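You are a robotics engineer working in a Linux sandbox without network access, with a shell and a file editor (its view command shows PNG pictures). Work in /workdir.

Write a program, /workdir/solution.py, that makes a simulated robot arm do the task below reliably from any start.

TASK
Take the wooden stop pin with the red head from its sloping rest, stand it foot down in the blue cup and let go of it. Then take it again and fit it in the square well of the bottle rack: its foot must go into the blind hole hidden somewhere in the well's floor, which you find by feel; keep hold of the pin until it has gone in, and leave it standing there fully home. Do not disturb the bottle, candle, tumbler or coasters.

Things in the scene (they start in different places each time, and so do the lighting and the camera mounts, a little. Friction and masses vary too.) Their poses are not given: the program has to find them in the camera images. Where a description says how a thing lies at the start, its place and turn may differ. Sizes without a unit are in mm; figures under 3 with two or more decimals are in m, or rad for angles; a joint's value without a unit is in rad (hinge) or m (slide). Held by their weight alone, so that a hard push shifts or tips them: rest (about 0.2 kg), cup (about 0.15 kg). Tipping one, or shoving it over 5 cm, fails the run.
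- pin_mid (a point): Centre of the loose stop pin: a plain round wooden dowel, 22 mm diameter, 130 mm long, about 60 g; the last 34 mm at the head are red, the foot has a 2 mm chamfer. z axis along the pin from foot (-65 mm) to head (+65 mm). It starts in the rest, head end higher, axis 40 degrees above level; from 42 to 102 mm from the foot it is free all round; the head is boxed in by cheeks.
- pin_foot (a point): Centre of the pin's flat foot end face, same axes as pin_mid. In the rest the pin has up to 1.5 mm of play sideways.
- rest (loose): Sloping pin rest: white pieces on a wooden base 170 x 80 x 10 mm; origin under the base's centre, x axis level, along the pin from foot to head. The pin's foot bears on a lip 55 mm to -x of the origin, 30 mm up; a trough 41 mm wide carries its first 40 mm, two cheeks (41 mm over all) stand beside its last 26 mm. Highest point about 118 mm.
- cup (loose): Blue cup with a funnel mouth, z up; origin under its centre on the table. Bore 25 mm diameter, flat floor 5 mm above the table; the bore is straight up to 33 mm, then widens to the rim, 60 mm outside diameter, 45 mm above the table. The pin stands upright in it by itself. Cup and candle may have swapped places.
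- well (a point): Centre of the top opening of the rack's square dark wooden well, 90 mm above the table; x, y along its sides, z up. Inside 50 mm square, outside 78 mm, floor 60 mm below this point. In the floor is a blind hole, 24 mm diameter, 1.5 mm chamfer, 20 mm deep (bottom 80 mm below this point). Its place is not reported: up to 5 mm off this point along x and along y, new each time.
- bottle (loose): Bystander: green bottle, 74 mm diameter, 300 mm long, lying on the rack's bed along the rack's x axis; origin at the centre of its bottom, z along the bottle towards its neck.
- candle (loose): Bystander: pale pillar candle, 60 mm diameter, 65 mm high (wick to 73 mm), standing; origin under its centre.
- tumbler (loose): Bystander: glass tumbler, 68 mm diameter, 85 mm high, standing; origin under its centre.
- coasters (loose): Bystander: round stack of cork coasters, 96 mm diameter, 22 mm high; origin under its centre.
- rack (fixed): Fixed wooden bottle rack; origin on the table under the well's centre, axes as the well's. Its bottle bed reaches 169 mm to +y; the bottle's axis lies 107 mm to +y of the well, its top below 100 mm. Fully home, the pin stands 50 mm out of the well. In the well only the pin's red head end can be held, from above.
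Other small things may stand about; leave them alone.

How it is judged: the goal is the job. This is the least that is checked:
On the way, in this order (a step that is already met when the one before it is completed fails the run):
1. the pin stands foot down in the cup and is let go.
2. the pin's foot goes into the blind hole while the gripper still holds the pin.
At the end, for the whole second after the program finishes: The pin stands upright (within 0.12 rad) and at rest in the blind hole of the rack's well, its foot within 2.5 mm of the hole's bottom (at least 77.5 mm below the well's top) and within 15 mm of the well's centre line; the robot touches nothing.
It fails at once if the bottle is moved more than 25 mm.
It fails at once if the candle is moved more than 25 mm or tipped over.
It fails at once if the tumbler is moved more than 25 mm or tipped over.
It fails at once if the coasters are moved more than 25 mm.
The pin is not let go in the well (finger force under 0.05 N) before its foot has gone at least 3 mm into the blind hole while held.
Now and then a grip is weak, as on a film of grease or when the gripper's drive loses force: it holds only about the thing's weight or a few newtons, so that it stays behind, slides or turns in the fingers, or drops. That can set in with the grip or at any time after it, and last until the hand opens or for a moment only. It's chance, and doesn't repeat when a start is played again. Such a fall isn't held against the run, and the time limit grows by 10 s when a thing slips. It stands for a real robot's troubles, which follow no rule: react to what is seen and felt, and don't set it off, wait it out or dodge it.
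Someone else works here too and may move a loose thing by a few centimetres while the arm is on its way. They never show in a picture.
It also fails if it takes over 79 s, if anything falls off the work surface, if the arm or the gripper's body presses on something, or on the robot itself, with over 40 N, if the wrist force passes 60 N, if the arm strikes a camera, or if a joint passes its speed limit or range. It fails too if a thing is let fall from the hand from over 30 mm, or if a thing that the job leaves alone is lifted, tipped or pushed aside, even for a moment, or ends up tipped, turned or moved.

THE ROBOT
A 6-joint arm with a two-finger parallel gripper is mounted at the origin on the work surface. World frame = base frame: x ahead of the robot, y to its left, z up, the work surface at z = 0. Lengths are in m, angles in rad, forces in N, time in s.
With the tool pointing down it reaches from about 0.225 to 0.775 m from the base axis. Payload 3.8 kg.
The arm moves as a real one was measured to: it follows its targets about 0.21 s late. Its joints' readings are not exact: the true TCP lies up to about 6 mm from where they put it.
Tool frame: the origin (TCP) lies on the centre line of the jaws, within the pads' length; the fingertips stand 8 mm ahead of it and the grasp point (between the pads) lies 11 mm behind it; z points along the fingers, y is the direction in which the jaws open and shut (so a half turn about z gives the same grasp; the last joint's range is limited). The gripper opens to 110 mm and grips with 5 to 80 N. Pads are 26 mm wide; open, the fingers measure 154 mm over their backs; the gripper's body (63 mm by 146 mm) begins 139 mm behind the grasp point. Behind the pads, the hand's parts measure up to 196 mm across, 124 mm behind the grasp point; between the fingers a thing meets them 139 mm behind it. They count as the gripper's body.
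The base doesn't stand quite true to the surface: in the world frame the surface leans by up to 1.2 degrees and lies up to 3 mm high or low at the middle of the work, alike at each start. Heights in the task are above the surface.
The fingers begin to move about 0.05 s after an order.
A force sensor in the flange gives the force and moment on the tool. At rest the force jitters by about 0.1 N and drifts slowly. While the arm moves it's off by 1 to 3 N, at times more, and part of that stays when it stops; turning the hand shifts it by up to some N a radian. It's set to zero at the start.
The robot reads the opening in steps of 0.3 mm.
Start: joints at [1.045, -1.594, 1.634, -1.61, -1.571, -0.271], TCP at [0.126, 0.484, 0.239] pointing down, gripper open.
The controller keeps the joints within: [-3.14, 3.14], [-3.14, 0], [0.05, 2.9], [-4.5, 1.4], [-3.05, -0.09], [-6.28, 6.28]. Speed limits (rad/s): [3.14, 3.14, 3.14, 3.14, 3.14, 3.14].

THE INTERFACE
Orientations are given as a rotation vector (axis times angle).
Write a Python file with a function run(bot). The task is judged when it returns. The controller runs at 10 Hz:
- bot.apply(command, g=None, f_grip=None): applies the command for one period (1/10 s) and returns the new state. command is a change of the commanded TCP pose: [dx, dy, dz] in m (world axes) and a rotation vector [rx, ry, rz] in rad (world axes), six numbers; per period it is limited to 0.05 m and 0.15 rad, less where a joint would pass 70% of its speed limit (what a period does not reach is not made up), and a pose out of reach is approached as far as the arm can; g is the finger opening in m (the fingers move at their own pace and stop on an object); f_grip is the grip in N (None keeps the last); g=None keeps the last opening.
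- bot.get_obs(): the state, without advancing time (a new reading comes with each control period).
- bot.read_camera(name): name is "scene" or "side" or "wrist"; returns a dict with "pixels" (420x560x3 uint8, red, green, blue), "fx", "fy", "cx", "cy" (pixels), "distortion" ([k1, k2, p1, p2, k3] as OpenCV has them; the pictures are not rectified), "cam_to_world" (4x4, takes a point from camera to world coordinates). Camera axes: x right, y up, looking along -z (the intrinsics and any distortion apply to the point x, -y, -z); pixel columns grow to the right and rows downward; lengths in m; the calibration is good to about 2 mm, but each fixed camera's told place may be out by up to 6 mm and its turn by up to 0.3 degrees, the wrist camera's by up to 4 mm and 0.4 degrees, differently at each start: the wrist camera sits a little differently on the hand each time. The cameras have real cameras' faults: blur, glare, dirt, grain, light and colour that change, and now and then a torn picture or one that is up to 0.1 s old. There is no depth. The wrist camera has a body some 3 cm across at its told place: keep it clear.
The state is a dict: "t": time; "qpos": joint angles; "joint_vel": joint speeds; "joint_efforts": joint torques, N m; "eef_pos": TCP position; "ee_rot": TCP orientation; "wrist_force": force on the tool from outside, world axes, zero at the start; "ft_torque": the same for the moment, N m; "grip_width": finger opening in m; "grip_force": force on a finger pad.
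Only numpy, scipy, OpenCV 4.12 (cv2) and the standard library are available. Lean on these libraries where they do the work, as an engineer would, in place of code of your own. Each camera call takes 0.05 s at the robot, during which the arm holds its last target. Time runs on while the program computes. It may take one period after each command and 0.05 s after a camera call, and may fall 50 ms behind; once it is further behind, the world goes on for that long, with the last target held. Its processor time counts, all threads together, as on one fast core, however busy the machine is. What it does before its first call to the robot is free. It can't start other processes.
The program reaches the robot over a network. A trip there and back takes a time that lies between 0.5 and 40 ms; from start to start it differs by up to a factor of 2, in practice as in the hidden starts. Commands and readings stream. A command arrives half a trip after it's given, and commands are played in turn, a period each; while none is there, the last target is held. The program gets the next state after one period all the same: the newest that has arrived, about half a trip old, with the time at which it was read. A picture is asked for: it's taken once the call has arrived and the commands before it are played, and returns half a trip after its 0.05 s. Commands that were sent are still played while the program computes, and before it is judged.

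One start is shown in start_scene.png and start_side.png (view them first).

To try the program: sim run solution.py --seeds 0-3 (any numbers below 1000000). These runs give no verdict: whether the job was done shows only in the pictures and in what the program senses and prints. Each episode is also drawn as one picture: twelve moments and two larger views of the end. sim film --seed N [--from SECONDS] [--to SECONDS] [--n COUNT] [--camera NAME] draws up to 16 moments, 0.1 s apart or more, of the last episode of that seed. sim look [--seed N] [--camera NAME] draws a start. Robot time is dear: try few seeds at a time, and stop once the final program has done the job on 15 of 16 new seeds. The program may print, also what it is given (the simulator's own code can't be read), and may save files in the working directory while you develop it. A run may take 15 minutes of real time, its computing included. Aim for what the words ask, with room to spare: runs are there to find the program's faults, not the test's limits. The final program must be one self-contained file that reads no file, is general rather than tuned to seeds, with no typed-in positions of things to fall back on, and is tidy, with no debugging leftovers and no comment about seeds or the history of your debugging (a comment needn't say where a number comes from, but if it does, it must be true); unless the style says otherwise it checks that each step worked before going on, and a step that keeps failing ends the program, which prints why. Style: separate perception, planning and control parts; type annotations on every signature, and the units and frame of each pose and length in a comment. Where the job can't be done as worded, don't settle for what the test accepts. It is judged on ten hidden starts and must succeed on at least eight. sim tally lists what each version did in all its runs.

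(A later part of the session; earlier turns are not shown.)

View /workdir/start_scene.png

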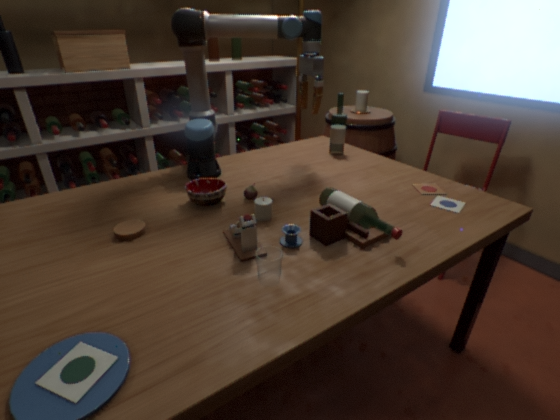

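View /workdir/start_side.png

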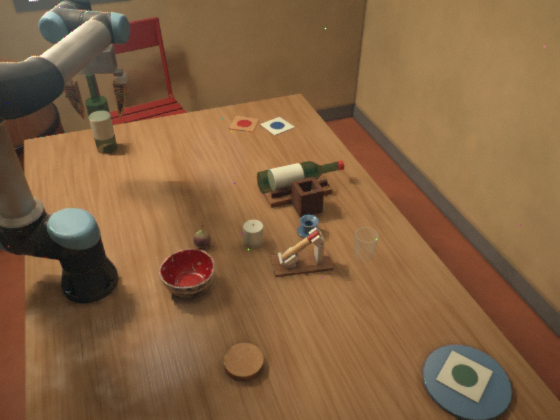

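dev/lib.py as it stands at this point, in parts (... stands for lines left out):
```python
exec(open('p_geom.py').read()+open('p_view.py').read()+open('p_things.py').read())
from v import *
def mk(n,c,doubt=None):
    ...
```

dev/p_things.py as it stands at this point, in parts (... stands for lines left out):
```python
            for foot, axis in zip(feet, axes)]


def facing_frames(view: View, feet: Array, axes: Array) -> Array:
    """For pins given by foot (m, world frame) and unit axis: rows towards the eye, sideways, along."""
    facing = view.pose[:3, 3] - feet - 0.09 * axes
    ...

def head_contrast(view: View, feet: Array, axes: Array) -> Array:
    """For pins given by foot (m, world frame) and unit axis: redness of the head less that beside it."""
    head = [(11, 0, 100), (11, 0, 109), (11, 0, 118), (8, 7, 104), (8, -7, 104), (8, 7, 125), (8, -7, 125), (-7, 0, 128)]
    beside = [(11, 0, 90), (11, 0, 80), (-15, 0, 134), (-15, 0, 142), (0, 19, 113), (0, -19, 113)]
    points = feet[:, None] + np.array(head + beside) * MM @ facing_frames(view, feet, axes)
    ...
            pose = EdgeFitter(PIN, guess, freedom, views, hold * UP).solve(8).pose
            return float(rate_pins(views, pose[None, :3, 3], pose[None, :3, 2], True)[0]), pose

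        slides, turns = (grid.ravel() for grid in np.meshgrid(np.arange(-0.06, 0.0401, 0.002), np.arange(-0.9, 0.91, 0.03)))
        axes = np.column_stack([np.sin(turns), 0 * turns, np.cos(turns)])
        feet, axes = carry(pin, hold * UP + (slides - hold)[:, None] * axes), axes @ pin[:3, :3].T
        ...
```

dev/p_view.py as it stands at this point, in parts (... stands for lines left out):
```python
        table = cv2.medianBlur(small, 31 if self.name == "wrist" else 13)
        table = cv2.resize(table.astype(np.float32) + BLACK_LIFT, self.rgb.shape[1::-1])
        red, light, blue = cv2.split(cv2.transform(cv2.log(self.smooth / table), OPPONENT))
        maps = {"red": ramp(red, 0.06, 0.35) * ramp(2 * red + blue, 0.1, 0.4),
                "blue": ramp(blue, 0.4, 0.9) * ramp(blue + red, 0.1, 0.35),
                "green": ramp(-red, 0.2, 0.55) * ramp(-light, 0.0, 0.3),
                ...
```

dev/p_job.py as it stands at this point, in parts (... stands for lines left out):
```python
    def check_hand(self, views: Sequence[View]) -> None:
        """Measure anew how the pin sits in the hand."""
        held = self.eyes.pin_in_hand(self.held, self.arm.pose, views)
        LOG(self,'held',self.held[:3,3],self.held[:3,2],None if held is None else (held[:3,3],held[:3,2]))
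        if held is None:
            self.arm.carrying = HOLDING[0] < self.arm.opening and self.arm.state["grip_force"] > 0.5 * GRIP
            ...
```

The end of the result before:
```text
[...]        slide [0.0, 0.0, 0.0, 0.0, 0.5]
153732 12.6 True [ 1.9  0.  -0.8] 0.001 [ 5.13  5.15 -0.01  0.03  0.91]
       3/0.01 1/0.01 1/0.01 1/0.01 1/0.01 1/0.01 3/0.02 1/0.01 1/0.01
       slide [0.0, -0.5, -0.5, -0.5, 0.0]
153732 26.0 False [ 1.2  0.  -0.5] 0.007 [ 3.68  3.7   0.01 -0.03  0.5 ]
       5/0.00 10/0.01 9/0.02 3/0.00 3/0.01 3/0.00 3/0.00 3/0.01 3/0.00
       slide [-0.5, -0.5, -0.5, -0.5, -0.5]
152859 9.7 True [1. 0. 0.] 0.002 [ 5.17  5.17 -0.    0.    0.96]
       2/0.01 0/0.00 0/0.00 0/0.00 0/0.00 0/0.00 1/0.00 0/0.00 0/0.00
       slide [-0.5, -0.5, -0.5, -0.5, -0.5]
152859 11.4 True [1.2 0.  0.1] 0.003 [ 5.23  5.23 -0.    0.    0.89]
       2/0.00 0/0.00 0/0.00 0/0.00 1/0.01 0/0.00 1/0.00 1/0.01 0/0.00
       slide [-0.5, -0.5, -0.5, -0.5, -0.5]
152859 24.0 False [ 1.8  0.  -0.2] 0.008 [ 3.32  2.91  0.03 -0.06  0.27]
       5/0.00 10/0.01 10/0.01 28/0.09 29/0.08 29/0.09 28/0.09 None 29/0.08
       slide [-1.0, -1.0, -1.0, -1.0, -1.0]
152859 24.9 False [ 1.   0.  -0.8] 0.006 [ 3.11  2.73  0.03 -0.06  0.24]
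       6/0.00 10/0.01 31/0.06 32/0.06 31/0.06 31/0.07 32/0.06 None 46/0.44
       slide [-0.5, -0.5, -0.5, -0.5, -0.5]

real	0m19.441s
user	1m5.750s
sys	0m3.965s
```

```bash
cd /workdir/dev; cat > a12.py <<'EOF'
from lib import *
import sys
ims=[]
for key in sys.argv[1:]:
  r=pickle.load(open('../data/r_%s.pkl'%key,'rb'));seen=set()
  for f in r['fits']:
    if f['name'] not in('PIN',) or f['t'] in seen: continue
    seen.add(f['t']);v=unpack(f['views'][0]).unmasked()
    a=v.rgb[150:310,240:340];b=(np.dstack([v.colours['red']]*3)*255).astype(np.uint8)[150:310,240:340]
    ims.append(cv2.resize(np.hstack([a,b]),None,fx=2.4,fy=2.4,interpolation=cv2.INTER_CUBIC))
sheet(ims,'../pics/t.png',4)
EOF
python3 a12.py 133276 153732 152859
```

View /workdir/pics/t.png

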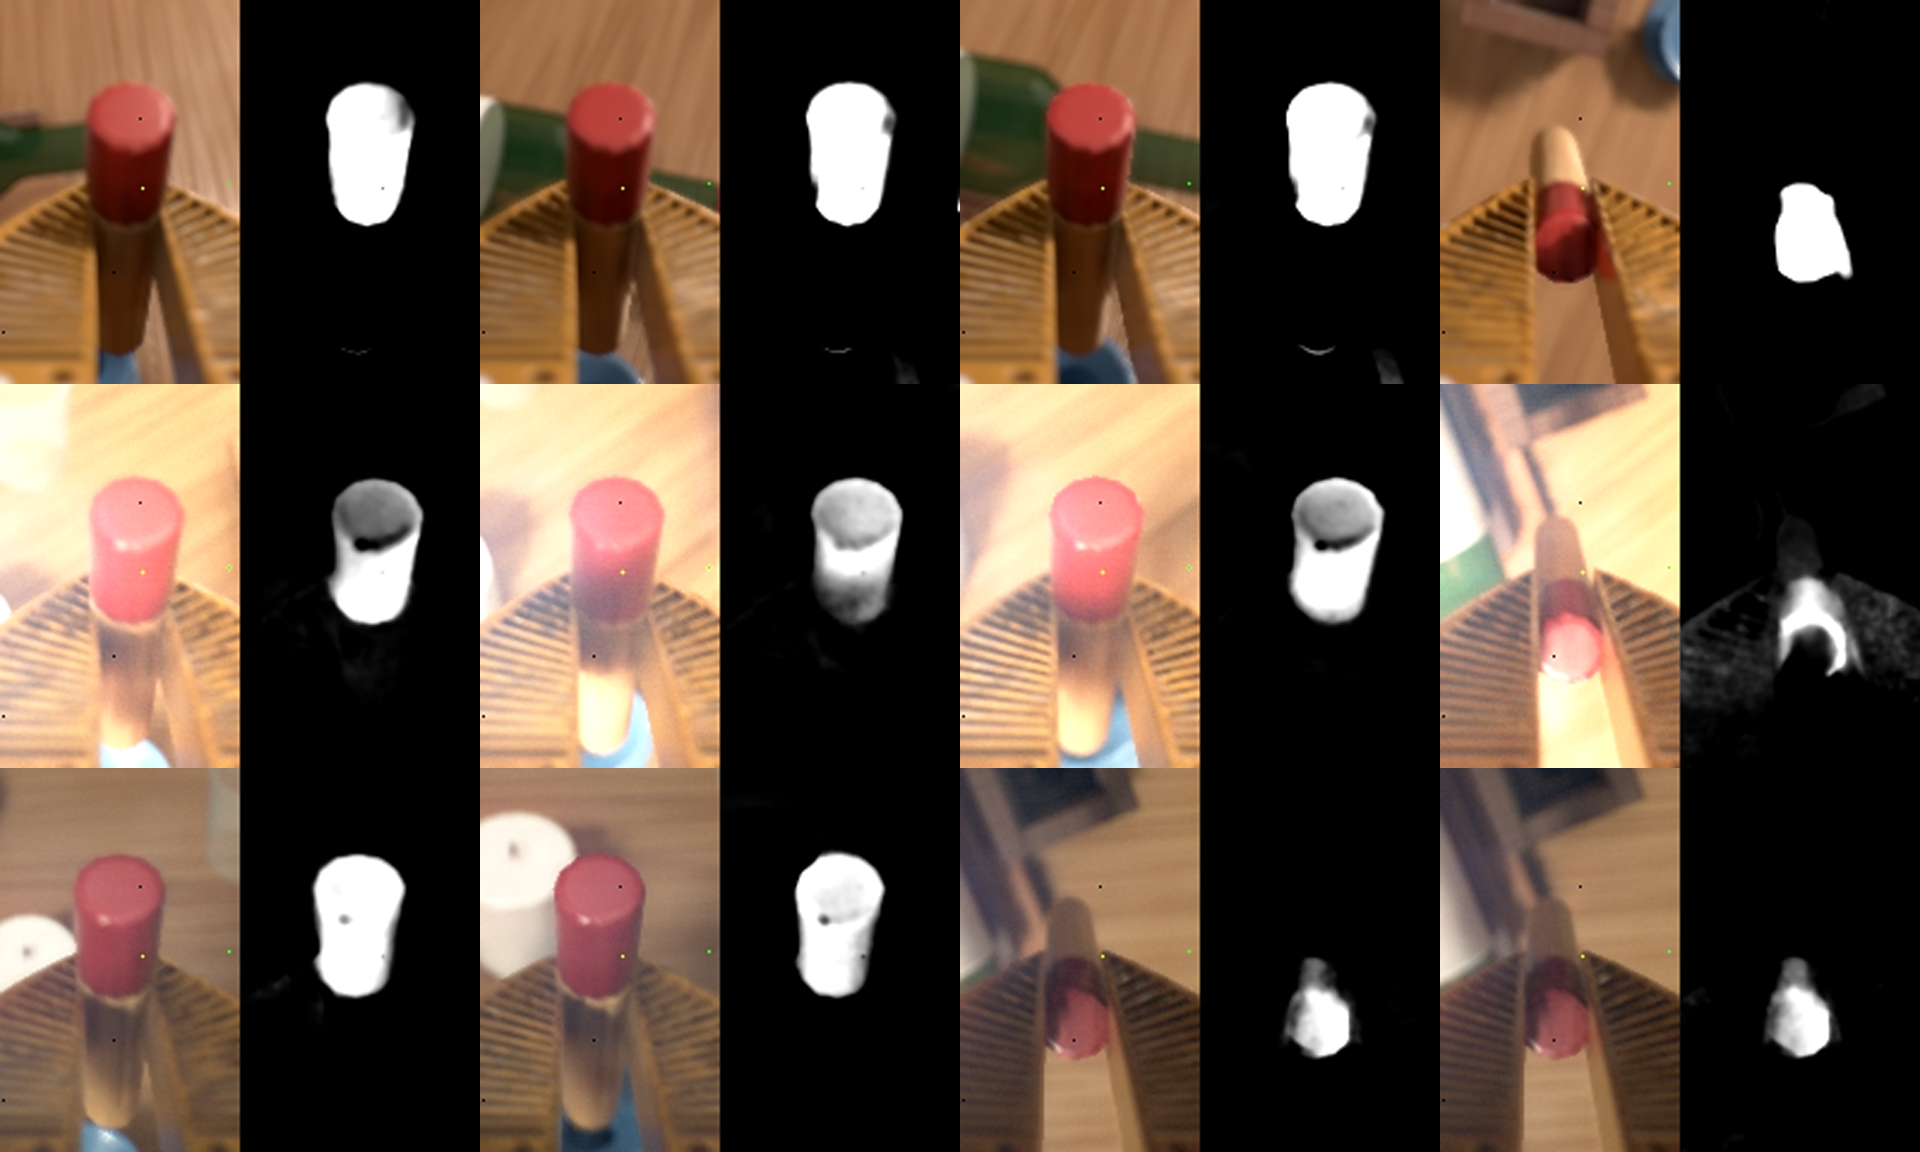

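```bash
cd /workdir/dev; python3 - <<'EOF'
s=open('p_things.py').read()
s=s.replace("head = [(11, 0, 100), (11, 0, 109), (11, 0, 118), (8, 7, 104), (8, -7, 104), (8, 7, 125), (8, -7, 125), (-7, 0, 128)]",
"head = [(11, 0, 101), (11, 0, 113), (9, 5, 106), (9, -5, 106), (8, 7, 125), (8, -7, 125), (0, 0, 128), (-7, 0, 128)]")
s=s.replace("np.arange(-0.06, 0.0401, 0.002)","np.arange(-0.06, 0.0121, 0.002)").replace("[:600]","[:900]")
a=s.index('    def loose_pin')
s=s[:a]+'''    def loose_pin(self, views: Sequence[View], centre: Array, half_size: Sequence[float]) -> Fit:
        """The pin, lying anyhow with its head within `half_size` (m, x and y) of `centre` (m, world)."""
        bearings, slopes = (grid.ravel() for grid in np.meshgrid(np.radians(np.arange(0, 360, 5)),
                                                                 np.radians(np.arange(-30, 91, 7.5))))
        axes = np.column_stack([np.cos(slopes) * np.cos(bearings), np.cos(slopes) * np.sin(bearings), np.sin(slopes)])
        fits = []
        for head in red_spots(views, centre, half_size, 4 if max(half_size) > 0.1 else 2):
            feet = head - (PIN_LENGTH - PIN_RED / 2) * axes
            above = np.flatnonzero(feet[:, 2] > -0.008)
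            # A foot high in the air needs something to lie on, so it is the less likely.
            best = above[np.argmax(rate_pins(views, feet[above], axes[above]) - 5 * np.abs(feet[above, 2] - 0.011))]
            fits.append(self.refine_pin(pin_pose(feet[best], axes[best]), views))
        return max(fits, key=self.pin_rating)

    @staticmethod
    def refine_pin(guess: Array, views: Sequence[View]) -> Fit:
        """Edge fit of the free pin near a guessed pose."""
        return EdgeFitter(PIN, guess, motions(*[4 * MM] * 3, 0.08, 0.08, 0), views, 0.1 * UP).solve(14)

    @staticmethod
    def pin_rating(fit: Fit) -> float:
        """`rate_pins` of a fitted pin."""
        return float(rate_pins(fit.views, fit.pose[None, :3, 3], fit.pose[None, :3, 2])[0])

'''
a=s.index('def pin_poses');b=s.index('def facing_frames')
s=s[:a]+'''def pin_pose(foot: Array, axis: Array) -> Array:
    """Pin pose from its foot (m, world frame) and unit axis, with its y axis level."""
    return pose_of(foot, np.arctan2(axis[1], axis[0]) * UP) @ pose_of(rotvec=(0, angle_between(axis, UP), 0))


'''+s[b:]
s=s.replace('''    def all_views(self) -> list[View]:
        """Pictures of the wrist camera (first) and the two fixed cameras."""''','''    def all_views(self) -> list[View]:
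        """Pictures of the wrist camera (first) and the two fixed cameras."""''')
open('p_things.py','w').write(s)

s=open('p_view.py').read()
s=s.replace('''ramp(red, 0.06, 0.35) * ramp(2 * red + blue, 0.1, 0.4)''','''ramp(red, 0.03, 0.28) * ramp(2 * red + blue, 0.1, 0.4)''')
open('p_view.py','w').write(s)

s=open('p_plan.py').read()
a=s.index('def best_heading');b=s.index('def loose_grasp')
s=s[:a]+'''def lookout(held: Array, place: Array, heading: float, ahead: float, left: float) -> Array:
    """TCP pose that carries the pin upright at travel height, `place` (m, world) lying `ahead` and `left` (m)."""
    return upright_hand(held, carry(pose_of(place, heading * UP), (-ahead, -left, TRAVEL_HEIGHT)), heading)


def best_heading(held: Array, foot: Array, heading: float, blocks: Sequence[Block]) -> float:
    """Heading (rad), near the given one, from which the hand best stands the pin at `foot` (m, world)."""
    def cost(candidate: float) -> float:
        tool = upright_hand(held, foot, candidate)
        crowding = max(0.0, 0.03 - clearance(tool, 0.05, blocks))
        reach = strain(tool) + max(0.0, strain(lookout(held, foot, candidate, *CUP_IN_SIGHT)) - 0.05)
        return 40 * reach + 150 * crowding + 0.3 * abs(candidate - heading)

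    return float(min(np.arctan2(foot[1], foot[0]) + np.radians(np.arange(-110, 111, 10)), key=cost))


'''+s[b:]
s=s.replace("CAMERA_OFFSET = 0.074           # m, wrist camera from the tool's axis, towards tool -x\n","""CUP_IN_SIGHT = (0.11, 0.08)     # m ahead and left of the carried pin: clear of the fingers in the wrist view
WELL_IN_SIGHT = (0.074, 0.0)    # m ahead and left of the carried pin: straight below the wrist camera
""")
s=s.replace('''            tool = shifted(tool, max(0.0, -carry(tool, hand_points(0.04))[:, 2].min()) / np.cos(back_lean) * -tool[:3, 2])
''','''            sunk = max(0.0, ground + 1.5 * MM - carry(tool, hand_points(NARROW))[:, 2].min())
            tool = shifted(tool, -sunk / np.cos(back_lean) * tool[:3, 2])
''').replace("clearance(tool, 0.04, blocks)","clearance(tool, NARROW, blocks)").replace('''    options = []
''','''    ground = min(pin[2, 3], carry(pin, PIN_LENGTH * UP)[2]) - PIN_RADIUS * np.cos(slope)     # m, world frame
    options = []
''').replace("WRIST_BACK =","NARROW = 0.040                  # m, opening for taking the pin from among other things\nWRIST_BACK =")
open('p_plan.py','w').write(s)

s=open('p_job.py').read()
a=s.index('    def rise(');b=s.index('    def check_hand')
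s=s[:a]+'''    def rise(self) -> None:
        """Go straight up, if need be, until the fingers clear everything, and the pin however it is turned."""
        grasp_point = hand_coordinates(self.arm.target)[2]
        below = norm(self.held[:3, 3] + PAD_BACK * UP) if self.arm.carrying else 0.02
        if grasp_point - below < TRAVEL_HEIGHT - 0.02:
            self.arm.follow([shifted(self.arm.target, (TRAVEL_HEIGHT - 0.005 + below - grasp_point) * UP)], 0.18)

    def look_at(self, thing: Thing, guess: Array, views: Sequence[View]) -> Fit:
        """Find a thing at or near its last pose, and make sure that it is really seen."""
        fit = self.eyes.locate(thing, guess, views)
        LOG(self,thing.name,fit)
        if fit.merit < 0.22:
            raise Setback(f"the {thing.name} is not where it was")
        return fit

    def look_past_pin(self) -> list[View]:
        """Take pictures, check the carried pin in them, and return them with that pin masked out."""
        views = self.eyes.all_views()
        self.check_hand(views)
        return [view.without(pin_solids(), self.arm.pose @ self.held) for view in views]

'''+s[b:]
s=s.replace("None if held is None else (held[:3,3],held[:3,2]))","None if held is None else (held[:3,3],held[:3,2]),np.round(self.eyes.last,2))")
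a=s.index('        for _ in range(4):\n            self.arm.move([shifted(plan');b=s.index('    # ---- steps')
s=s[:a]+'''        for _ in range(4):
            self.arm.move([shifted(plan(pose), hover * UP)], opening=0.08)
            fit = self.look_at(thing, pose, self.eyes.all_views())
            moved, pose = norm((fit.pose - pose)[:2, 3]), fit.pose
            LOG(self,'red',self.eyes.redness(fit.views[0].unmasked(), pose @ thing.pin))
            if moved > 0.015:
                continue
            if self.eyes.redness(fit.views[0].unmasked(), pose @ thing.pin) < 0.2:
                raise Setback(f"there is no pin in the {thing.name}")
            self.eyes.align_fixed(fit)
            self.arm.tare()
            self.arm.move([shifted(plan(pose), (hover - 0.015) * UP), plan(pose)], 0.1, 0.06)
            last = self.look_at(thing, pose, self.eyes.all_views())
            if norm((last.pose - pose)[:2, 3]) < 0.006:
                pose = self.eyes.refine(thing, pose, [fit.views[0], *last.views]).pose
                LOG(self,'joint',pose[:3,3])
                if norm((plan(pose) - self.arm.target)[:3, 3]) > 1.5 * MM:
                    self.arm.move([plan(pose)], 0.1)
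                return pose
            pose = last.pose
            self.arm.follow([shifted(self.arm.target, hover * UP)], 0.18)
        raise Setback(f"the {thing.name} does not stay put")

'''+s[b:]
a=s.index('        self.rise()\n        for _ in range(4):\n            heading = best');b=s.index('        self.arm.move([upright_hand(self.held, carry(self.cup, (CUP_RIM + 0.010)')
s=s[:a]+'''        self.rise()
        for _ in range(3):
            heading = best_heading(self.held, carry(self.cup, CUP_FLOOR * UP), self.heading,
                                   tall_things(self.rest, self.rack))
            self.arm.move([lookout(self.held, self.cup[:3, 3], heading, *CUP_IN_SIGHT)], 0.3)
            fit = self.look_at(CUP, self.cup, self.look_past_pin())
            self.cup = fit.pose
            tool = upright_hand(self.held, carry(self.cup, CUP_FLOOR * UP), heading)
            if (angle_between((self.arm.pose @ self.held)[:3, 2], UP) < 0.15
                    and clearance(tool, 0.05, tall_things(self.rest, self.rack)) > 0.012):
                break
        self.eyes.align_fixed(fit)
        self.arm.move([upright_hand(self.held, carry(self.cup, height * UP), heading)
                       for height in (TRAVEL_HEIGHT, TRAVEL_HEIGHT - 0.01, CUP_RIM + 0.014)], 0.15)
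        views = self.look_past_pin()
        cup = self.look_at(CUP, self.cup, views).pose
        if norm((cup - self.cup)[:2, 3]) > 0.008:
            self.cup = cup
            raise Setback("the cup has been moved")
        self.cup = self.eyes.refine(CUP, self.cup, [fit.views[0], *views]).pose
        LOG(self,'joint',self.cup[:3,3])
'''+s[b:]
a=s.index('    def enter_well');b=s.index('def run(bot: Any)')
s=s[:a]+'''    def enter_well(self) -> None:
        """Measure the well and the carried pin, and lower the pin to just above the well's floor."""
        self.rise()
        heading = self.heading
        for _ in range(3):
            self.arm.move([lookout(self.held, self.rack[:3, 3], heading, *WELL_IN_SIGHT)], 0.3)
            fit = self.look_at(RACK, self.rack, self.look_past_pin())
            moved, self.rack = norm((fit.pose - self.rack)[:2, 3]), fit.pose
            if moved < 0.020:
                break
        if carry(self.held, PIN_LENGTH * UP)[2] > -0.012 or angle_between(self.held[:3, 2], -UP) > 0.2:
            raise Setback("the pin has slipped in the fingers")
        self.arm.move([self.over_floor(np.zeros(3), height) for height in (TRAVEL_HEIGHT, WELL_TOP + 0.012)], 0.15)
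        second = self.eyes.wrist_view().without(pin_solids(), self.arm.pose @ self.held)
        self.rack = self.eyes.refine(RACK, self.rack, [second, *fit.views]).pose
        LOG(self,'joint',self.rack[:3,3])
        self.arm.tare()
        if self.lower_foot(self.rack[2, 3] + WELL_TOP - 0.006, 0.025):
            raise Setback("the pin came down on the well's rim")
        self.arm.move([self.over_floor(self.probes[0], WELL_FLOOR + 0.010)], 0.08)
        self.arm.tare()

    def over_floor(self, place: Array, height: float) -> Array:
        """TCP pose with the carried pin's foot over `place` (m, rack frame) at `height` (m, rack frame)."""
        return upright_hand(self.held, carry(self.rack, place + height * UP), self.heading)

    def feel_for_hole(self) -> float:
        """Press the foot on the floor here and there until it sinks in; returns the floor's height (m, world)."""
        floor = self.rack[2, 3] + WELL_FLOOR    # by sight, until it has been felt
        felt: list[float] = []
        for _ in PROBES:
            bears = self.lower_foot(floor - 0.012, 0.01)
            LOG(self,'probe',self.probes[0]*1000,bears,round((self.foot_height()-floor)*1000,2),self.arm.force,carry(np.linalg.inv(self.rack),(self.arm.pose@self.held)[:3,3])*1000)
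            if self.slid() > 0.006:
                raise Setback("the pin slid up in the fingers")
            if not bears:
                return floor
            felt.append(self.foot_height())
            floor = max(felt)
            self.probes = self.probes[1:] + self.probes[:1]
            for goal in (shifted(self.arm.pose, (floor + 2 * MM - felt[-1]) * UP),
                         self.over_floor(self.probes[0], floor + 2 * MM - self.rack[2, 3])):
                self.arm.step(goal)
                self.arm.step()
        raise Setback("the hole was not found")

    def fit_in_well(self) -> Step:
        """Find the hole by feel, push the pin home, and only then let go of it."""
        self.enter_well()
        floor = self.feel_for_hole()
        self.gone_in = True
        self.lower_foot(floor - HOLE_DEPTH - 0.008, 0.01)
        self.slid()
        self.say(f"the pin went {(floor - self.foot_height()) / MM:.0f} mm into the hole")
        self.let_go()
        return self.check_home

    def check_home(self) -> Step | None:
        """See that the pin stands upright and fully home."""
        self.arm.move([hand_pose(carry(self.pin, (PIN_LENGTH + 0.05) * UP), self.heading)], 0.2, 0.09)
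        views = self.eyes.all_views()
        pin = self.eyes.refine_pin(self.pin, views).pose
        rack = self.eyes.refine(RACK, self.rack, views).pose
        proud = carry(np.linalg.inv(rack) @ pin, PIN_LENGTH * UP)[2] - WELL_TOP
        LOG(self,'home',proud,pin[:3,2],self.eyes.redness(views[0].unmasked(), pin))
        if self.eyes.redness(views[0].unmasked(), pin) < 0.15 or proud > 0.060:
            self.gone_in = False
            raise Setback("the pin is not home")
        self.say("done: the pin stands in the hole")
        return None

    def find_pin(self) -> Step:
        """Look for the pin after it got away, and choose how to take it again."""
        self.arm.fingers(0.05)
        self.rise()
        above = np.r_[self.arm.target[:2, 3], 0.21]
        self.arm.move([hand_pose(above, float(np.clip(self.heading, -1.5, 1.5)))], opening=0.11)
        before = None
        for _ in range(6):
            fit = self.eyes.loose_pin(self.eyes.all_views(), Eyes.WORK_CENTRE, Eyes.WORK_HALF_SIZE)
            LOG(self,'loose',fit.pose[:3,2],fit,self.eyes.pin_rating(fit))
            if before is not None and norm(carry(fit.pose - before, 0.11 * UP)) < 0.008:
                break
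            before = fit.pose
        self.pin = fit.pose
        head = carry(self.pin, 0.11 * UP)
        for thing, pose, step in ((REST, self.rest, self.take_from_rest), (CUP_WITH_PIN, self.cup, self.take_from_cup)):
            seat = pose @ thing.pin
            off = head - carry(seat, 0.11 * UP)
            if norm(off[:2]) < 0.05 and abs(off[2]) < 0.012 and angle_between(self.pin[:3, 2], seat[:3, 2]) < 0.25:
                return step
        if self.gone_in and norm((head - self.rack[:3, 3])[:2]) < 0.015:
            return self.check_home
        return self.take_loose

    def take_loose(self) -> Step:
        """Grip the pin where it has come to lie."""
        blocks = tall_things(self.rest, self.rack)
        for _ in range(3):
            grasp, views = loose_grasp(self.pin, blocks), []
            hover = at_height(shifted(grasp, 0.05 * UP), TRAVEL_HEIGHT + 0.02)
            for sideways in (0.07, 0.0):        # m; two places of the camera give the pin's height
                self.arm.move([shifted(hover, sideways * hover[:3, 1])], opening=0.11)
                views.append(self.eyes.wrist_view())
            views += [self.eyes.view(name, 2) for name in Eyes.FIXED]
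            fit = max(self.eyes.refine_pin(self.pin, views),
                      self.eyes.loose_pin(views, carry(self.pin, 0.11 * UP), (0.06, 0.06)), key=self.eyes.pin_rating)
            LOG(self,'loose2',fit.pose[:3,2],fit,self.eyes.pin_rating(fit))
            if self.eyes.redness(views[1].unmasked(), fit.pose) < 0.2:
                raise Setback("the pin is not where it seemed to lie")
            moved, self.pin = norm((fit.pose - self.pin)[:3, 3]), fit.pose
            if moved < 0.03:
                break
        grasp = loose_grasp(self.pin, blocks)
        by_head = angle_between(self.pin[:3, 2], -grasp[:3, 2]) < 0.2
        start = shifted(grasp, -0.045 * grasp[:3, 2] if by_head else 0.03 * UP)
        self.arm.move([at_height(start, self.arm.target[2, 3]), start], 0.12, NARROW + 0.01 * by_head)
        self.arm.tare()
        if by_head:
            self.arm.move([grasp], 0.04)
        elif self.arm.press(grasp[2, 3] - 1 * MM, 0.015):
            self.arm.move([shifted(self.arm.pose, 1.5 * MM * UP)])
        self.close_on_pin()
        self.say("took the pin from where it lay")
        if by_head:
            self.arm.follow([shifted(self.arm.target, -0.06 * grasp[:3, 2])], 0.1)
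        return self.fit_in_well if by_head and self.stood_in_cup else self.stand_in_cup


'''+s[b:]
s=s.replace("        self.stood_in_cup = False\n","        self.stood_in_cup = False               # the pin has stood in the cup by itself\n        self.gone_in = False                    # its foot has gone into the hole while held\n")
open('p_job.py','w').write(s)
EOF
cat >> build.sh <<'EOF'
sed -i '/#DEV$/d' ../solution.py
EOF
sh build.sh; export OPENBLAS_NUM_THREADS=1; python3 a11.py 152859 | tail -6; cd ..; sim run dev/trial.py --seeds 1-8
```

```text
152859 24.0 False [ 1.8  0.  -0.2] 0.008 [3.6  3.56 0.   0.   0.46]
       1/0.00 1/0.00 10/0.01 1/0.00 2/0.00 1/0.00 0/0.00 2/0.00 1/0.00
       slide [-1.0, -1.0, -1.0, -1.0, -1.0]
152859 24.9 False [ 1.   0.  -0.8] 0.006 [3.42 3.41 0.   0.   0.46]
       6/0.00 10/0.01 1/0.00 1/0.00 1/0.00 1/0.00 0/0.00 1/0.00 1/0.00
       slide [-0.5, -0.5, -0.5, -0.5, -0.5]
seed 1: ran (37.84 s, 0.91 s of it while the program computed)
  peaks (forces smoothed over 0.04 s; joint_speed as a share of its limit): {'wrist_N': 13.2, 'joint_speed': 0.51}
  printed:
       4.1 rest [ 0.5574 -0.3059  0.0037 -0.0684] [0.46 0.54 0.61] [-2.8  0.8  1.9  2.4]
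       4.1 red 0.9993062019348145
       6.1 rest [ 0.5576 -0.3059  0.0037 -0.0673] [0.41 0.54 0.6 ] [-0.4  0.1 -0.1  0. ]
       6.1 joint [ 0.5575 -0.3059  0.0035]
      6.8 s  took the pin from the rest
       9.4 held [0.0551 0.     0.0354] [-0.766  -0.     -0.6428] (array([0.0562, 0.    , 0.0363]), array([-0.7653, -0.    , -0.6437])) [ 4.99  5.02 -0.    0.    0.98]
       9.4 cup [ 0.5695 -0.0252 -0.0011  0.    ] [0.61 0.78 0.87] [ 0.8 -0.5 -0.1 -0.5]
       12.0 held [0.0562 0.     0.0363] [-0.7653 -0.     -0.6437] (array([0.0571, 0.    , 0.0366]), array([-0.7698, -0.    , -0.6383])) [ 5.51  5.52 -0.    0.03  0.94]
       12.0 cup [ 0.5683 -0.0267 -0.0008  0.    ] [0.6  0.64 0.83] [ 0.5  0.4  0.2 -0.4]
       12.0 joint [ 0.5679 -0.0261  0.0008]
       17.0 cupfloor 0.001125006735109721 [0.0003 0.    ] [-0.7503 -0.1073  9.1263]
       17.0 slide 0.0
       20.0 cup with the pin [ 0.5661 -0.0254  0.0009  0.    ] [0.57 0.75 0.79] [ 0.4  0.6  0.3 -0.2]
       20.0 red 0.31079038977622986
       21.7 cup with the pin [ 0.5661 -0.0256  0.0009  0.    ] [0.59 0.72 0.78] [-0.1  0.1  0.1 -0.1]
       21.7 joint [ 0.5661 -0.0255  0.0007]
     21.7 s  the pin stands in the cup
       25.0 held [0.0001 0.     0.1043] [-0.0001 -0.     -1.    ] (array([0.0027, 0.    , 0.1046]), array([-0.0133, -0.    , -0.9999])) [4.48 4.43 0.   0.   0.78]
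       25.0 rack [ 0.6307  0.2439 -0.0038  0.3269] [0.56 0.6  0.79] [ 0.9  0.1 -0.1 -0.4]
       26.7 joint [ 0.6302  0.2438 -0.0039]
       30.9 probe [0. 0. 0.] True -0.52 [-1.2784 -0.407   8.0237] [ 0.2769 -0.2005 29.4767]
       30.9 slide -0.0005
       33.0 probe [-3.  -3.5  0. ] False -11.04 [-0.6616  0.342   0.9342] [-3.3389 -2.9154 18.4321]
       33.0 slide -0.0005
       34.4 slide 0.001
     34.4 s  the pin went 19 mm into the hole
       36.2 home 0.055926775845713816 [0.0194 0.0255 0.9995] 0.9522626996040344
     36.2 s  done: the pin stands in the hole
    rec 152859
seed 2: ran (40.74 s, 1.12 s of it while the program computed)
  peaks (forces smoothed over 0.04 s; joint_speed as a share of its limit): {'wrist_N': 13.7, 'joint_speed': 0.59}; upsets: ['cup was moved 19 mm at 10.7 s']
  printed:
       4.0 rest [ 0.5843 -0.255   0.0043 -0.0535] [0.45 0.62 0.66] [-0.7 -0.3  3.4 -1.6]
       4.0 red 1.0
       5.9 rest [ 0.5842 -0.2552  0.0039 -0.0492] [0.39 0.63 0.63] [ 0.  -0.2  0.  -0.1]
       5.9 joint [ 0.5842 -0.2551  0.0039]
      6.6 s  took the pin from the rest
       9.2 held [0.0553 0.     0.0357] [-0.7661 -0.     -0.6427] (array([0.0562, 0.    , 0.0368]), array([-0.7649, -0.    , -0.6441])) [ 5.41  5.43 -0.    0.    1.  ]
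       9.2 cup [ 0.6762  0.0831 -0.0025  0.    ] [0.59 0.8  0.88] [ 0.7 -0.7  0.2 -0.9]
       11.6 held [0.0562 0.     0.0368] [-0.7649 -0.     -0.6441] (array([0.0568, 0.    , 0.0376]), array([-0.7664, -0.    , -0.6424])) [6.31 6.28 0.   0.   1.  ]
       11.6 cup [ 0.6922  0.0731 -0.0022  0.    ] [0.56 0.78 0.84] [ 0.4 -0.1  0.1  0.1]
     11.6 s  stand_in_cup: the cup has been moved
       14.0 held [0.0568 0.     0.0376] [-0.7664 -0.     -0.6424] (array([0.0568, 0.    , 0.0378]), array([-0.7659, -0.    , -0.6429])) [5.63 5.62 0.   0.   1.  ]
       14.0 cup [ 0.693   0.0746 -0.0036  0.    ] [0.64 0.8  0.83] [-0.2 -0.4  0.1  0.1]
       16.4 held [0.0568 0.     0.0378] [-0.7659 -0.     -0.6429] (array([0.057 , 0.    , 0.0378]), array([-0.7674, -0.    , -0.6411])) [5.79 5.79 0.   0.   0.82]
       16.4 cup [ 0.6923  0.0732 -0.003   0.    ] [0.52 0.8  0.81] [ 0.5 -0.   0.1 -0.1]
       16.4 joint [ 0.692   0.0738 -0.0024]
       21.2 cupfloor 0.003483389180767624 [0.0003 0.0001] [-0.8166  0.3574  6.6298]
       21.2 slide 0.0015
       24.2 cup with the pin [ 0.6907  0.0736 -0.0007  0.    ] [0.57 0.83 0.79] [ 0.6  0.8 -0.1  0.4]
       24.2 red 0.5498420000076294
       25.9 cup with the pin [ 0.6909  0.0735 -0.0004  0.    ] [0.55 0.81 0.77] [ 0.  -0.   0.1  0.1]
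       25.9 joint [0.6909 0.0735 0.0002]
     25.9 s  the pin stands in the cup
       28.9 held [-0.0002  0.      0.1031] [-0.0001 -0.     -1.    ] (array([0.0027, 0.    , 0.1041]), array([-0.0137, -0.    , -0.9999])) [4.18 4.16 0.   0.03 0.42]
       28.9 rack [ 0.6156  0.2019 -0.0024 -0.246 ] [0.54 0.75 0.85] [ 0.2  0.4  0.1 -0.1]
       30.6 joint [ 0.6157  0.2021 -0.003 ]
       35.6 probe [0. 0. 0.] False -11.56 [0.3581 1.1541 0.2785] [-0.0961  0.1634 18.435 ]
       35.6 slide -0.001
       37.3 slide -0.001
     37.3 s  the pin went 21 mm into the hole
       39.1 home 0.04972731184270576 [-0.0144  0.0116  0.9998] 0.6108151078224182
     39.1 s  done: the pin stands in the hole
    rec 149795
seed 3: ran (40.63 s, 1.17 s of it while the program computed)
  peaks (forces smoothed over 0.04 s; joint_speed as a share of its limit): {'wrist_N': 15.31, 'joint_speed': 0.59}; upsets: ['cup was moved 25 mm at 8.7 s']
  printed:
       3.9 rest [ 0.5659 -0.2515  0.0035 -0.0886] [0.45 0.64 0.65] [-1.5  0.6  1.7  2.1]
       3.9 red 1.0
       5.9 rest [ 0.5666 -0.2518  0.0036 -0.0858] [0.38 0.64 0.64] [-0.  -0.   0.2 -0.2]
       5.9 joint [ 0.566  -0.2516  0.0033]
      6.6 s  took the pin from the rest
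       10.0 held [0.0551 0.     0.0355] [-0.7661 -0.     -0.6428] (array([0.0564, 0.    , 0.0366]), array([-0.7657, -0.    , -0.6432])) [ 5.44  5.45 -0.    0.    1.  ]
       10.0 cup [ 0.662   0.0992 -0.0002  0.    ] [0.64 0.81 0.87] [ 0.4  0.5  0.9 -0.1]
       12.6 held [0.0564 0.     0.0366] [-0.7657 -0.     -0.6432] (array([0.0567, 0.    , 0.0366]), array([-0.7662, -0.    , -0.6426])) [6.45 6.43 0.   0.   1.  ]
       12.6 cup [ 0.661   0.0986 -0.0029  0.    ] [0.66 0.8  0.88] [ 0.8 -0.1  1.1 -0.9]
       15.1 held [0.0567 0.     0.0366] [-0.7662 -0.     -0.6426] (array([0.0575, 0.    , 0.0374]), array([-0.7697, -0.    , -0.6384])) [6.41 6.38 0.   0.   1.  ]
       15.1 cup [ 0.6611  0.0982 -0.002   0.    ] [0.78 0.76 0.85] [ 0.1 -0.   0.   0.1]
       15.1 joint [ 0.661   0.0986 -0.0028]
       19.9 cupfloor 0.0031107882019746906 [ 0.0004 -0.    ] [-0.9244  0.2192  6.8239]
       19.9 slide 0.0
       22.9 cup with the pin [ 0.6596  0.0988 -0.0006  0.    ] [0.61 0.76 0.8 ] [ 0.2  0.4 -0.2  0.4]
       22.9 red 0.7435505390167236
       24.6 cup with the pin [0.66   0.0986 0.0007 0.    ] [0.56 0.76 0.78] [-0.1  0.3  0.   0.3]
       24.6 joint [0.6599 0.0988 0.0008]
     24.6 s  the pin stands in the cup
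       27.6 held [-0.0003  0.      0.1026] [-0.0001 -0.     -1.    ] (array([0.0023, 0.    , 0.1047]), array([-0.0075, -0.    , -1.    ])) [5.44 5.41 0.   0.   0.88]
       27.6 rack [ 0.5574  0.1035 -0.0016  0.079 ] [0.53 0.78 0.82] [ 0.4  0.2  0.1 -0.1]
       29.3 joint [ 0.5572  0.1037 -0.0012]
       33.6 probe [0. 0. 0.] True -1.37 [-1.7616  0.6005 11.3126] [ 0.4928 -0.0455 28.6319]
       33.6 slide -0.0005
       35.6 probe [-3.  -3.5  0. ] False -11.06 [-0.2555  0.4494  0.0624] [-3.8764 -2.0506 17.5761]
       35.6 slide -0.0015
       37.1 slide -0.0005
     37.1 s  the pin went 20 mm into the hole
       39.0 home 0.05423226709901885 [0.0709 0.019  0.9973] 0.8070972561836243
     39.0 s  done: the pin stands in the hole
    rec 133276
seed 4: ran (42.58 s, 1.17 s of it while the program computed)
  peaks (forces smoothed over 0.04 s; joint_speed as a share of its limit): {'wrist_N': 8.71, 'joint_speed': 0.55}
  printed:
       4.0 rest [ 0.5645 -0.2738 -0.0006  0.0017] [0.38 0.56 0.69] [-1.9 -1.8  3.2 -0.1]
       4.0 red 0.4788229465484619
       6.0 rest [ 0.5734 -0.2735  0.0009  0.0113] [0.43 0.57 0.65] [-1.2 -1.4 -2.3  1.2]
       7.6 rest [ 0.5734 -0.2736  0.0022  0.01  ] [0.44 0.55 0.68] [-1.3 -0.8 -2.8  1.4]
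       7.6 red 1.0
       9.6 rest [ 0.5736 -0.2736  0.0013  0.0103] [0.42 0.6  0.64] [-0.  -0.5 -0.6 -0.2]
       9.6 joint [ 0.5736 -0.2736  0.0016]
     10.3 s  took the pin from the rest
       13.0 held [0.055  0.     0.0358] [-0.766  -0.     -0.6428] (array([0.0559, 0.    , 0.0368]), array([-0.7659, -0.    , -0.643 ])) [ 6.01  5.98 -0.    0.    0.88]
       13.0 cup [ 0.4834 -0.1083 -0.0019  0.    ] [0.64 0.77 0.84] [ 0.1 -0.4 -1.4  0.2]
       15.6 held [0.0559 0.     0.0368] [-0.7659 -0.     -0.643 ] (array([0.0572, 0.    , 0.038 ]), array([-0.7713, -0.    , -0.6364])) [ 6.49  6.43 -0.    0.    1.  ]
       15.6 cup [ 0.4823 -0.1083 -0.0016  0.    ] [0.58 0.7  0.78] [ 0.2  0.1  0.3 -0.3]
       15.6 joint [ 0.4829 -0.1089 -0.0013]
       21.9 cupfloor -0.0037369872360897335 [0.0008 0.0005] [-0.0706  0.3243  3.1345]
       21.9 slide 0.0075
       24.9 cup with the pin [ 0.4785 -0.11   -0.0019  0.    ] [0.63 0.73 0.75] [ 1.2  0.3  1.3 -1.1]
       24.9 red 0.6733958125114441
       26.7 cup with the pin [ 0.4782 -0.1102 -0.0037  0.    ] [0.58 0.74 0.76] [-0.1 -0.4  0.1 -0.5]
       26.7 joint [ 0.4781 -0.1103 -0.0044]
     27.5 s  the pin stands in the cup
       30.3 held [0.     0.     0.1041] [-0.0001 -0.     -1.    ] (array([0.0023, 0.    , 0.104 ]), array([-0.0145, -0.    , -0.9999])) [5.17 5.18 0.   0.   0.74]
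       30.3 rack [ 0.654   0.1165 -0.0044 -0.2432] [0.55 0.7  0.76] [ 0.7  0.3  0.2 -0. ]
       32.2 joint [ 0.6538  0.116  -0.0048]
       37.4 probe [0. 0. 0.] False -11.53 [-0.0414 -1.113   0.013 ] [ 0.0558 -1.2133 18.4749]
       37.4 slide -0.001
       39.1 slide -0.003
     39.1 s  the pin went 22 mm into the hole
       40.9 home 0.051116094483038665 [0.0042 0.0045 1.    ] 0.9293084740638733
     40.9 s  done: the pin stands in the hole
    rec 168076
seed 5: ran (37.53 s, 0.82 s of it while the program computed)
  peaks (forces smoothed over 0.04 s; joint_speed as a share of its limit): {'wrist_N': 16.24, 'joint_speed': 0.41}
  printed:
       3.6 rest [ 0.5152 -0.1519  0.0028  0.2255] [0.45 0.67 0.65] [-2.4  0.2 -0.  -0.6]
       3.6 red 1.0
       5.6 rest [ 0.516  -0.152   0.0025  0.2281] [0.41 0.69 0.65] [-0.4 -0.2 -0.2  0.6]
       5.6 joint [ 0.5158 -0.1519  0.0027]
      6.3 s  took the pin from the rest
       8.9 held [0.0546 0.     0.0354] [-0.766  -0.     -0.6428] (array([0.0562, 0.    , 0.0368]), array([-0.7692, -0.    , -0.639 ])) [ 6.38  6.29 -0.    0.    1.  ]
       8.9 cup [ 0.5628  0.0115 -0.0006  0.    ] [0.65 0.8  0.86] [ 0.4 -0.4  0.3 -0.3]
       11.4 held [0.0562 0.     0.0368] [-0.7692 -0.     -0.639 ] (array([0.0573, 0.    , 0.0379]), array([-0.7738, -0.    , -0.6334])) [ 6.38  6.28 -0.    0.03  1.  ]
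       11.4 cup [0.5639 0.0106 0.0005 0.    ] [0.5  0.79 0.81] [ 0.  -0.2 -0.3 -0. ]
       11.4 joint [ 0.5632  0.0117 -0.001 ]
       16.1 cupfloor 0.0030040429479435042 [0.0004 0.0001] [-1.2747  0.3585  9.7249]
       16.1 slide 0.0
       19.1 cup with the pin [ 0.5607  0.0109 -0.0007  0.    ] [0.6  0.78 0.79] [ 0.5 -0.   0.1 -0.7]
       19.1 red 0.4804477393627167
       20.8 cup with the pin [ 0.5608  0.0107 -0.0024  0.    ] [0.57 0.78 0.77] [ 0.  -0.5 -0.1 -0.7]
       20.8 joint [ 0.5606  0.0107 -0.0025]
     21.5 s  the pin stands in the cup
       24.4 held [0.0001 0.     0.1041] [-0.0001 -0.     -1.    ] (array([0.0023, 0.    , 0.1043]), array([-0.0164, -0.    , -0.9999])) [5.1  5.12 0.   0.   0.64]
       24.4 rack [ 0.4906  0.2573 -0.0047 -0.1068] [0.59 0.73 0.75] [ 0.9  0.7 -0.1 -0.3]
       26.1 joint [ 0.4907  0.2569 -0.0058]
       30.6 probe [0. 0. 0.] True -1.71 [-1.1998 -0.5159 12.8398] [ 0.4815  0.143  28.2937]
       30.6 slide 0.0015
       32.5 probe [-3.  -3.5  0. ] False -11.08 [-0.5485  0.7458  0.1079] [-3.9891 -2.8712 17.2105]
       32.5 slide 0.001
       34.1 slide 0.0005
     34.1 s  the pin went 20 mm into the hole
       35.9 home 0.05330077293650229 [0.0084 0.0178 0.9998] 0.6905215978622437
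     35.9 s  done: the pin stands in the hole
    rec 135165
seed 6: ran (39.6 s, 0.88 s of it while the program computed)
  peaks (forces smoothed over 0.04 s; joint_speed as a share of its limit): {'wrist_N': 15.69, 'joint_speed': 0.43}
  printed:
       3.9 rest [ 0.6157 -0.2296  0.0042  0.2944] [0.37 0.58 0.72] [-1.7  0.4  2.8 -1.5]
       3.9 red 0.2969507575035095
       5.8 rest [ 0.6159 -0.2299  0.0037  0.2943] [0.35 0.5  0.65] [ 0.1 -0.3 -0.  -0.4]
       5.8 joint [ 0.6159 -0.2298  0.0038]
      6.6 s  took the pin from the rest
       9.2 held [0.0551 0.     0.0356] [-0.766  -0.     -0.6428] (array([0.0552, 0.    , 0.0363]), array([-0.7633, -0.    , -0.646 ])) [ 5.23  5.21 -0.    0.    1.  ]
       9.2 cup [ 0.5732 -0.0808 -0.0003  0.    ] [0.6  0.76 0.81] [ 0.1 -0.9 -0.3  0.1]
       11.6 held [0.0552 0.     0.0363] [-0.7633 -0.     -0.646 ] (array([0.0566, 0.    , 0.0371]), array([-0.7715, -0.    , -0.6362])) [ 5.72  5.69 -0.    0.03  1.  ]
       11.6 cup [ 0.5722 -0.082  -0.0005  0.    ] [0.68 0.67 0.83] [ 0.2  0.3  0.4 -0.3]
       11.6 joint [ 0.5718 -0.0817  0.0011]
       16.6 cupfloor 0.002424091426466382 [0.0002 0.    ] [-0.3427  0.018   9.0389]
       16.6 slide 0.0
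       19.6 cup with the pin [ 0.5703 -0.0815  0.0013  0.    ] [0.54 0.65 0.77] [ 0.5  0.5  0.4 -0.3]
       19.6 red 0.27988725900650024
       21.3 cup with the pin [ 0.5702 -0.0815  0.0015  0.    ] [0.52 0.72 0.82] [-0.  -0.   0.3  0.1]
       21.3 joint [ 0.5702 -0.0815  0.0016]
     21.3 s  the pin stands in the cup
       24.5 held [0.0001 0.     0.1037] [-0.0001 -0.     -1.    ] (array([0.0019, 0.    , 0.1034]), array([-0.002, -0.   , -1.   ])) [4.18 4.05 0.01 0.03 0.63]
       24.5 rack [ 0.5163  0.1332 -0.0019 -0.0565] [0.32 0.73 0.79] [ 1.1 -0.1  0.1  0. ]
       26.2 joint [ 0.5159  0.1335 -0.0012]
       30.4 probe [0. 0. 0.] True -1.16 [-0.8237  0.1173 12.7742] [ 0.8308  0.1363 28.8384]
       30.4 slide -0.0005
       31.7 probe [-3.  -3.5  0. ] True 0.3 [-0.5182  0.4694 13.3784] [-2.1969 -3.1991 29.1396]
       31.7 slide -0.0015
       34.6 probe [3.  3.5 0. ] False -11.51 [ 0.4362 -0.6033  0.718 ] [ 3.5791  1.3221 17.6288]
       34.6 slide 0.0005
       36.1 slide 0.0005
     36.1 s  the pin went 20 mm into the hole
       37.9 home 0.052053562762554934 [-0.0438 -0.003   0.999 ] 0.36832714080810547
     37.9 s  done: the pin stands in the hole
    rec 153848
seed 7: ran (40.38 s, 1.07 s of it while the program computed)
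  peaks (forces smoothed over 0.04 s; joint_speed as a share of its limit): {'wrist_N': 13.13, 'joint_speed': 0.5}
  printed:
       3.8 rest [ 0.4555 -0.2544  0.0055 -0.4637] [0.45 0.53 0.63] [ 0.  -2.  -0.9  0.3]
       3.8 red 0.9816370606422424
       5.8 rest [ 0.456  -0.2544  0.0053 -0.4605] [0.41 0.53 0.6 ] [-0.1 -0.2 -0.4  0.1]
       5.8 joint [ 0.4557 -0.2544  0.0054]
      6.6 s  took the pin from the rest
       9.2 held [0.055  0.     0.0354] [-0.766  -0.     -0.6428] (array([0.0565, 0.    , 0.0372]), array([-0.7629, -0.    , -0.6466])) [ 5.87  5.82 -0.    0.    1.  ]
       9.2 cup [ 0.5853 -0.0785 -0.0018  0.    ] [0.68 0.79 0.88] [ 0.2 -0.1  1.1 -1.3]
       11.6 held [0.0565 0.     0.0372] [-0.7629 -0.     -0.6466] (array([0.0574, 0.    , 0.0387]), array([-0.765 , -0.    , -0.6441])) [ 6.26  6.21 -0.    0.03  1.  ]
       11.6 cup [ 0.5856 -0.0786 -0.0009  0.    ] [0.7  0.74 0.87] [-0.1  0.1  0.1 -0. ]
       11.6 joint [ 0.5857 -0.0788 -0.0025]
       16.2 cupfloor 0.006688504514708717 [ 0.0003 -0.0001] [-0.4998  0.5729  7.6241]
       16.2 slide 0.0
       19.2 cup with the pin [ 0.5854 -0.0773  0.0013  0.    ] [0.64 0.68 0.81] [-0.3  0.5 -0.3  0.7]
       19.2 red 0.49216657876968384
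       20.9 cup with the pin [ 0.5861 -0.0777  0.0025  0.    ] [0.62 0.69 0.81] [ 0.1  0.3 -0.2  0.4]
       20.9 joint [ 0.5858 -0.0776  0.0028]
     21.5 s  the pin stands in the cup
       24.7 held [0.    0.    0.104] [ 0.  0. -1.] (array([0.003 , 0.    , 0.1054]), array([-0.0034, -0.    , -1.    ])) [4.81 4.84 0.   0.   0.75]
       24.7 rack [ 0.6483  0.2197 -0.0035 -0.1514] [0.52 0.72 0.83] [ 1.1  0.3  0.5 -0.5]
       26.5 joint [ 0.6481  0.2203 -0.0037]
       30.7 probe [0. 0. 0.] True 0.4 [-1.1937  0.3056 10.4593] [ 0.1868  0.1294 30.4035]
       30.7 slide -0.001
       32.0 probe [-3.  -3.5  0. ] True 0.22 [-0.6273  0.0854  9.8517] [-2.5649 -3.3575 30.6223]
       32.0 slide -0.001
       33.3 probe [3.  3.5 0. ] True -0.17 [-1.3696 -0.3795  9.6549] [ 3.2012  3.4245 30.4508]
       33.3 slide -0.001
       35.4 probe [-4.   3.5  0. ] False -11.54 [1.2555 0.0831 0.4344] [-3.7105  3.6353 19.0829]
       35.4 slide -0.0015
       36.9 slide -0.0015
     36.9 s  the pin went 20 mm into the hole
       38.7 home 0.04945903567799173 [ 0.0485 -0.0654  0.9967] 0.9113103151321411
     38.7 s  done: the pin stands in the hole
    rec 135914
seed 8: ran (42.28 s, 0.84 s of it while the program computed)
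  peaks (forces smoothed over 0.04 s; joint_speed as a share of its limit): {'wrist_N': 14.74, 'joint_speed': 0.55}; upsets: ['cup was moved 16 mm at 4.5 s']
  printed:
       3.7 rest [ 0.509  -0.1719 -0.0015 -0.1984] [0.42 0.47 0.57] [-1.3  0.8  1.6  1.8]
       3.7 red 1.0
       5.7 rest [ 0.5093 -0.1718 -0.0001 -0.2014] [0.39 0.54 0.58] [0.1 0.4 0.3 0.4]
       5.7 joint [ 0.5092 -0.1719 -0.0006]
      6.4 s  took the pin from the rest
       9.1 held [0.055  0.     0.0343] [-0.766  -0.     -0.6428] (array([0.0556, 0.    , 0.0336]), array([-0.7662, -0.    , -0.6426])) [ 5.47  5.47 -0.    0.    0.99]
       9.1 cup [ 0.6233 -0.0757 -0.0036  0.    ] [0.56 0.71 0.61] [ 0.9 -0.2  0.1 -0.6]
       11.6 held [0.0556 0.     0.0336] [-0.7662 -0.     -0.6426] (array([0.0564, 0.    , 0.0344]), array([-0.77 , -0.   , -0.638])) [6.27 6.26 0.   0.   0.94]
       11.6 cup [ 0.6225 -0.076  -0.0029  0.    ] [0.57 0.7  0.57] [ 0.2  0.1  0.4 -0.3]
       11.6 joint [ 0.6226 -0.0758 -0.0029]
       16.3 cupfloor 0.004683435865062856 [ 0.0003 -0.    ] [-0.0649  0.0419  6.9333]
       16.3 slide 0.0
       19.3 cup with the pin [ 0.621  -0.0742 -0.0005  0.    ] [0.66 0.7  0.64] [0.1 0.8 0.2 0.1]
       19.3 red 0.4241470694541931
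       21.0 cup with the pin [ 0.6214 -0.0738  0.0014  0.    ] [0.59 0.73 0.56] [-0.2  0.6  0.4  0.4]
       21.0 joint [ 0.6214 -0.0742  0.0015]
     21.8 s  the pin stands in the cup
       25.5 held [0.    0.    0.104] [ 0.  0. -1.] (array([0.0021, 0.    , 0.1028]), array([-0.0093, -0.    , -1.    ])) [3.3  3.24 0.01 0.09 0.2 ]
       25.5 rack [ 0.4186  0.3311 -0.0069  0.2166] [0.55 0.75 0.61] [ 1.1  0.5 -0.  -0.2]
       27.2 joint [ 0.4183  0.3311 -0.0077]
       31.2 probe [0. 0. 0.] True 2.08 [-0.8165 -0.3612 13.2509] [ 0.7474 -0.0812 32.0777]
       31.2 slide 0.0
       32.4 probe [-3.  -3.5  0. ] True 0.52 [-1.0426 -0.2321 11.8884] [-2.2655 -3.3995 32.598 ]
       32.4 slide 0.0
       33.7 probe [3.  3.5 0. ] True -0.61 [-1.1881 -1.3443 11.8429] [ 3.4345  3.2775 31.9845]
       33.7 slide -0.0005
       35.0 probe [-4.   3.5  0. ] True -0.14 [-0.6827 -0.3341 13.3231] [-3.2846  3.6049 32.457 ]
       35.0 slide 0.0
       37.3 probe [ 4.  -3.5  0. ] False -11.57 [-0.0253  0.6553 -0.0299] [ 4.0719 -2.1123 21.0259]
       37.3 slide -0.0005
       38.8 slide 0.0
     38.8 s  the pin went 20 mm into the hole
       40.6 home 0.04829302084679199 [-0.029   0.0316  0.9991] 0.6682292222976685
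     40.6 s  done: the pin stands in the hole
    rec 167019
seed 1 drawn, picture: /workdir/pics/film_39_1.png
seed 2 drawn, picture: /workdir/pics/film_39_2.png
seed 3 drawn, picture: /workdir/pics/film_39_3.png
seed 4 drawn, picture: /workdir/pics/film_39_4.png
seed 5 drawn, picture: /workdir/pics/film_39_5.png
seed 6 drawn, picture: /workdir/pics/film_39_6.png
seed 7 drawn, picture: /workdir/pics/film_39_7.png
seed 8 drawn, picture: /workdir/pics/film_39_8.png
8 run
```

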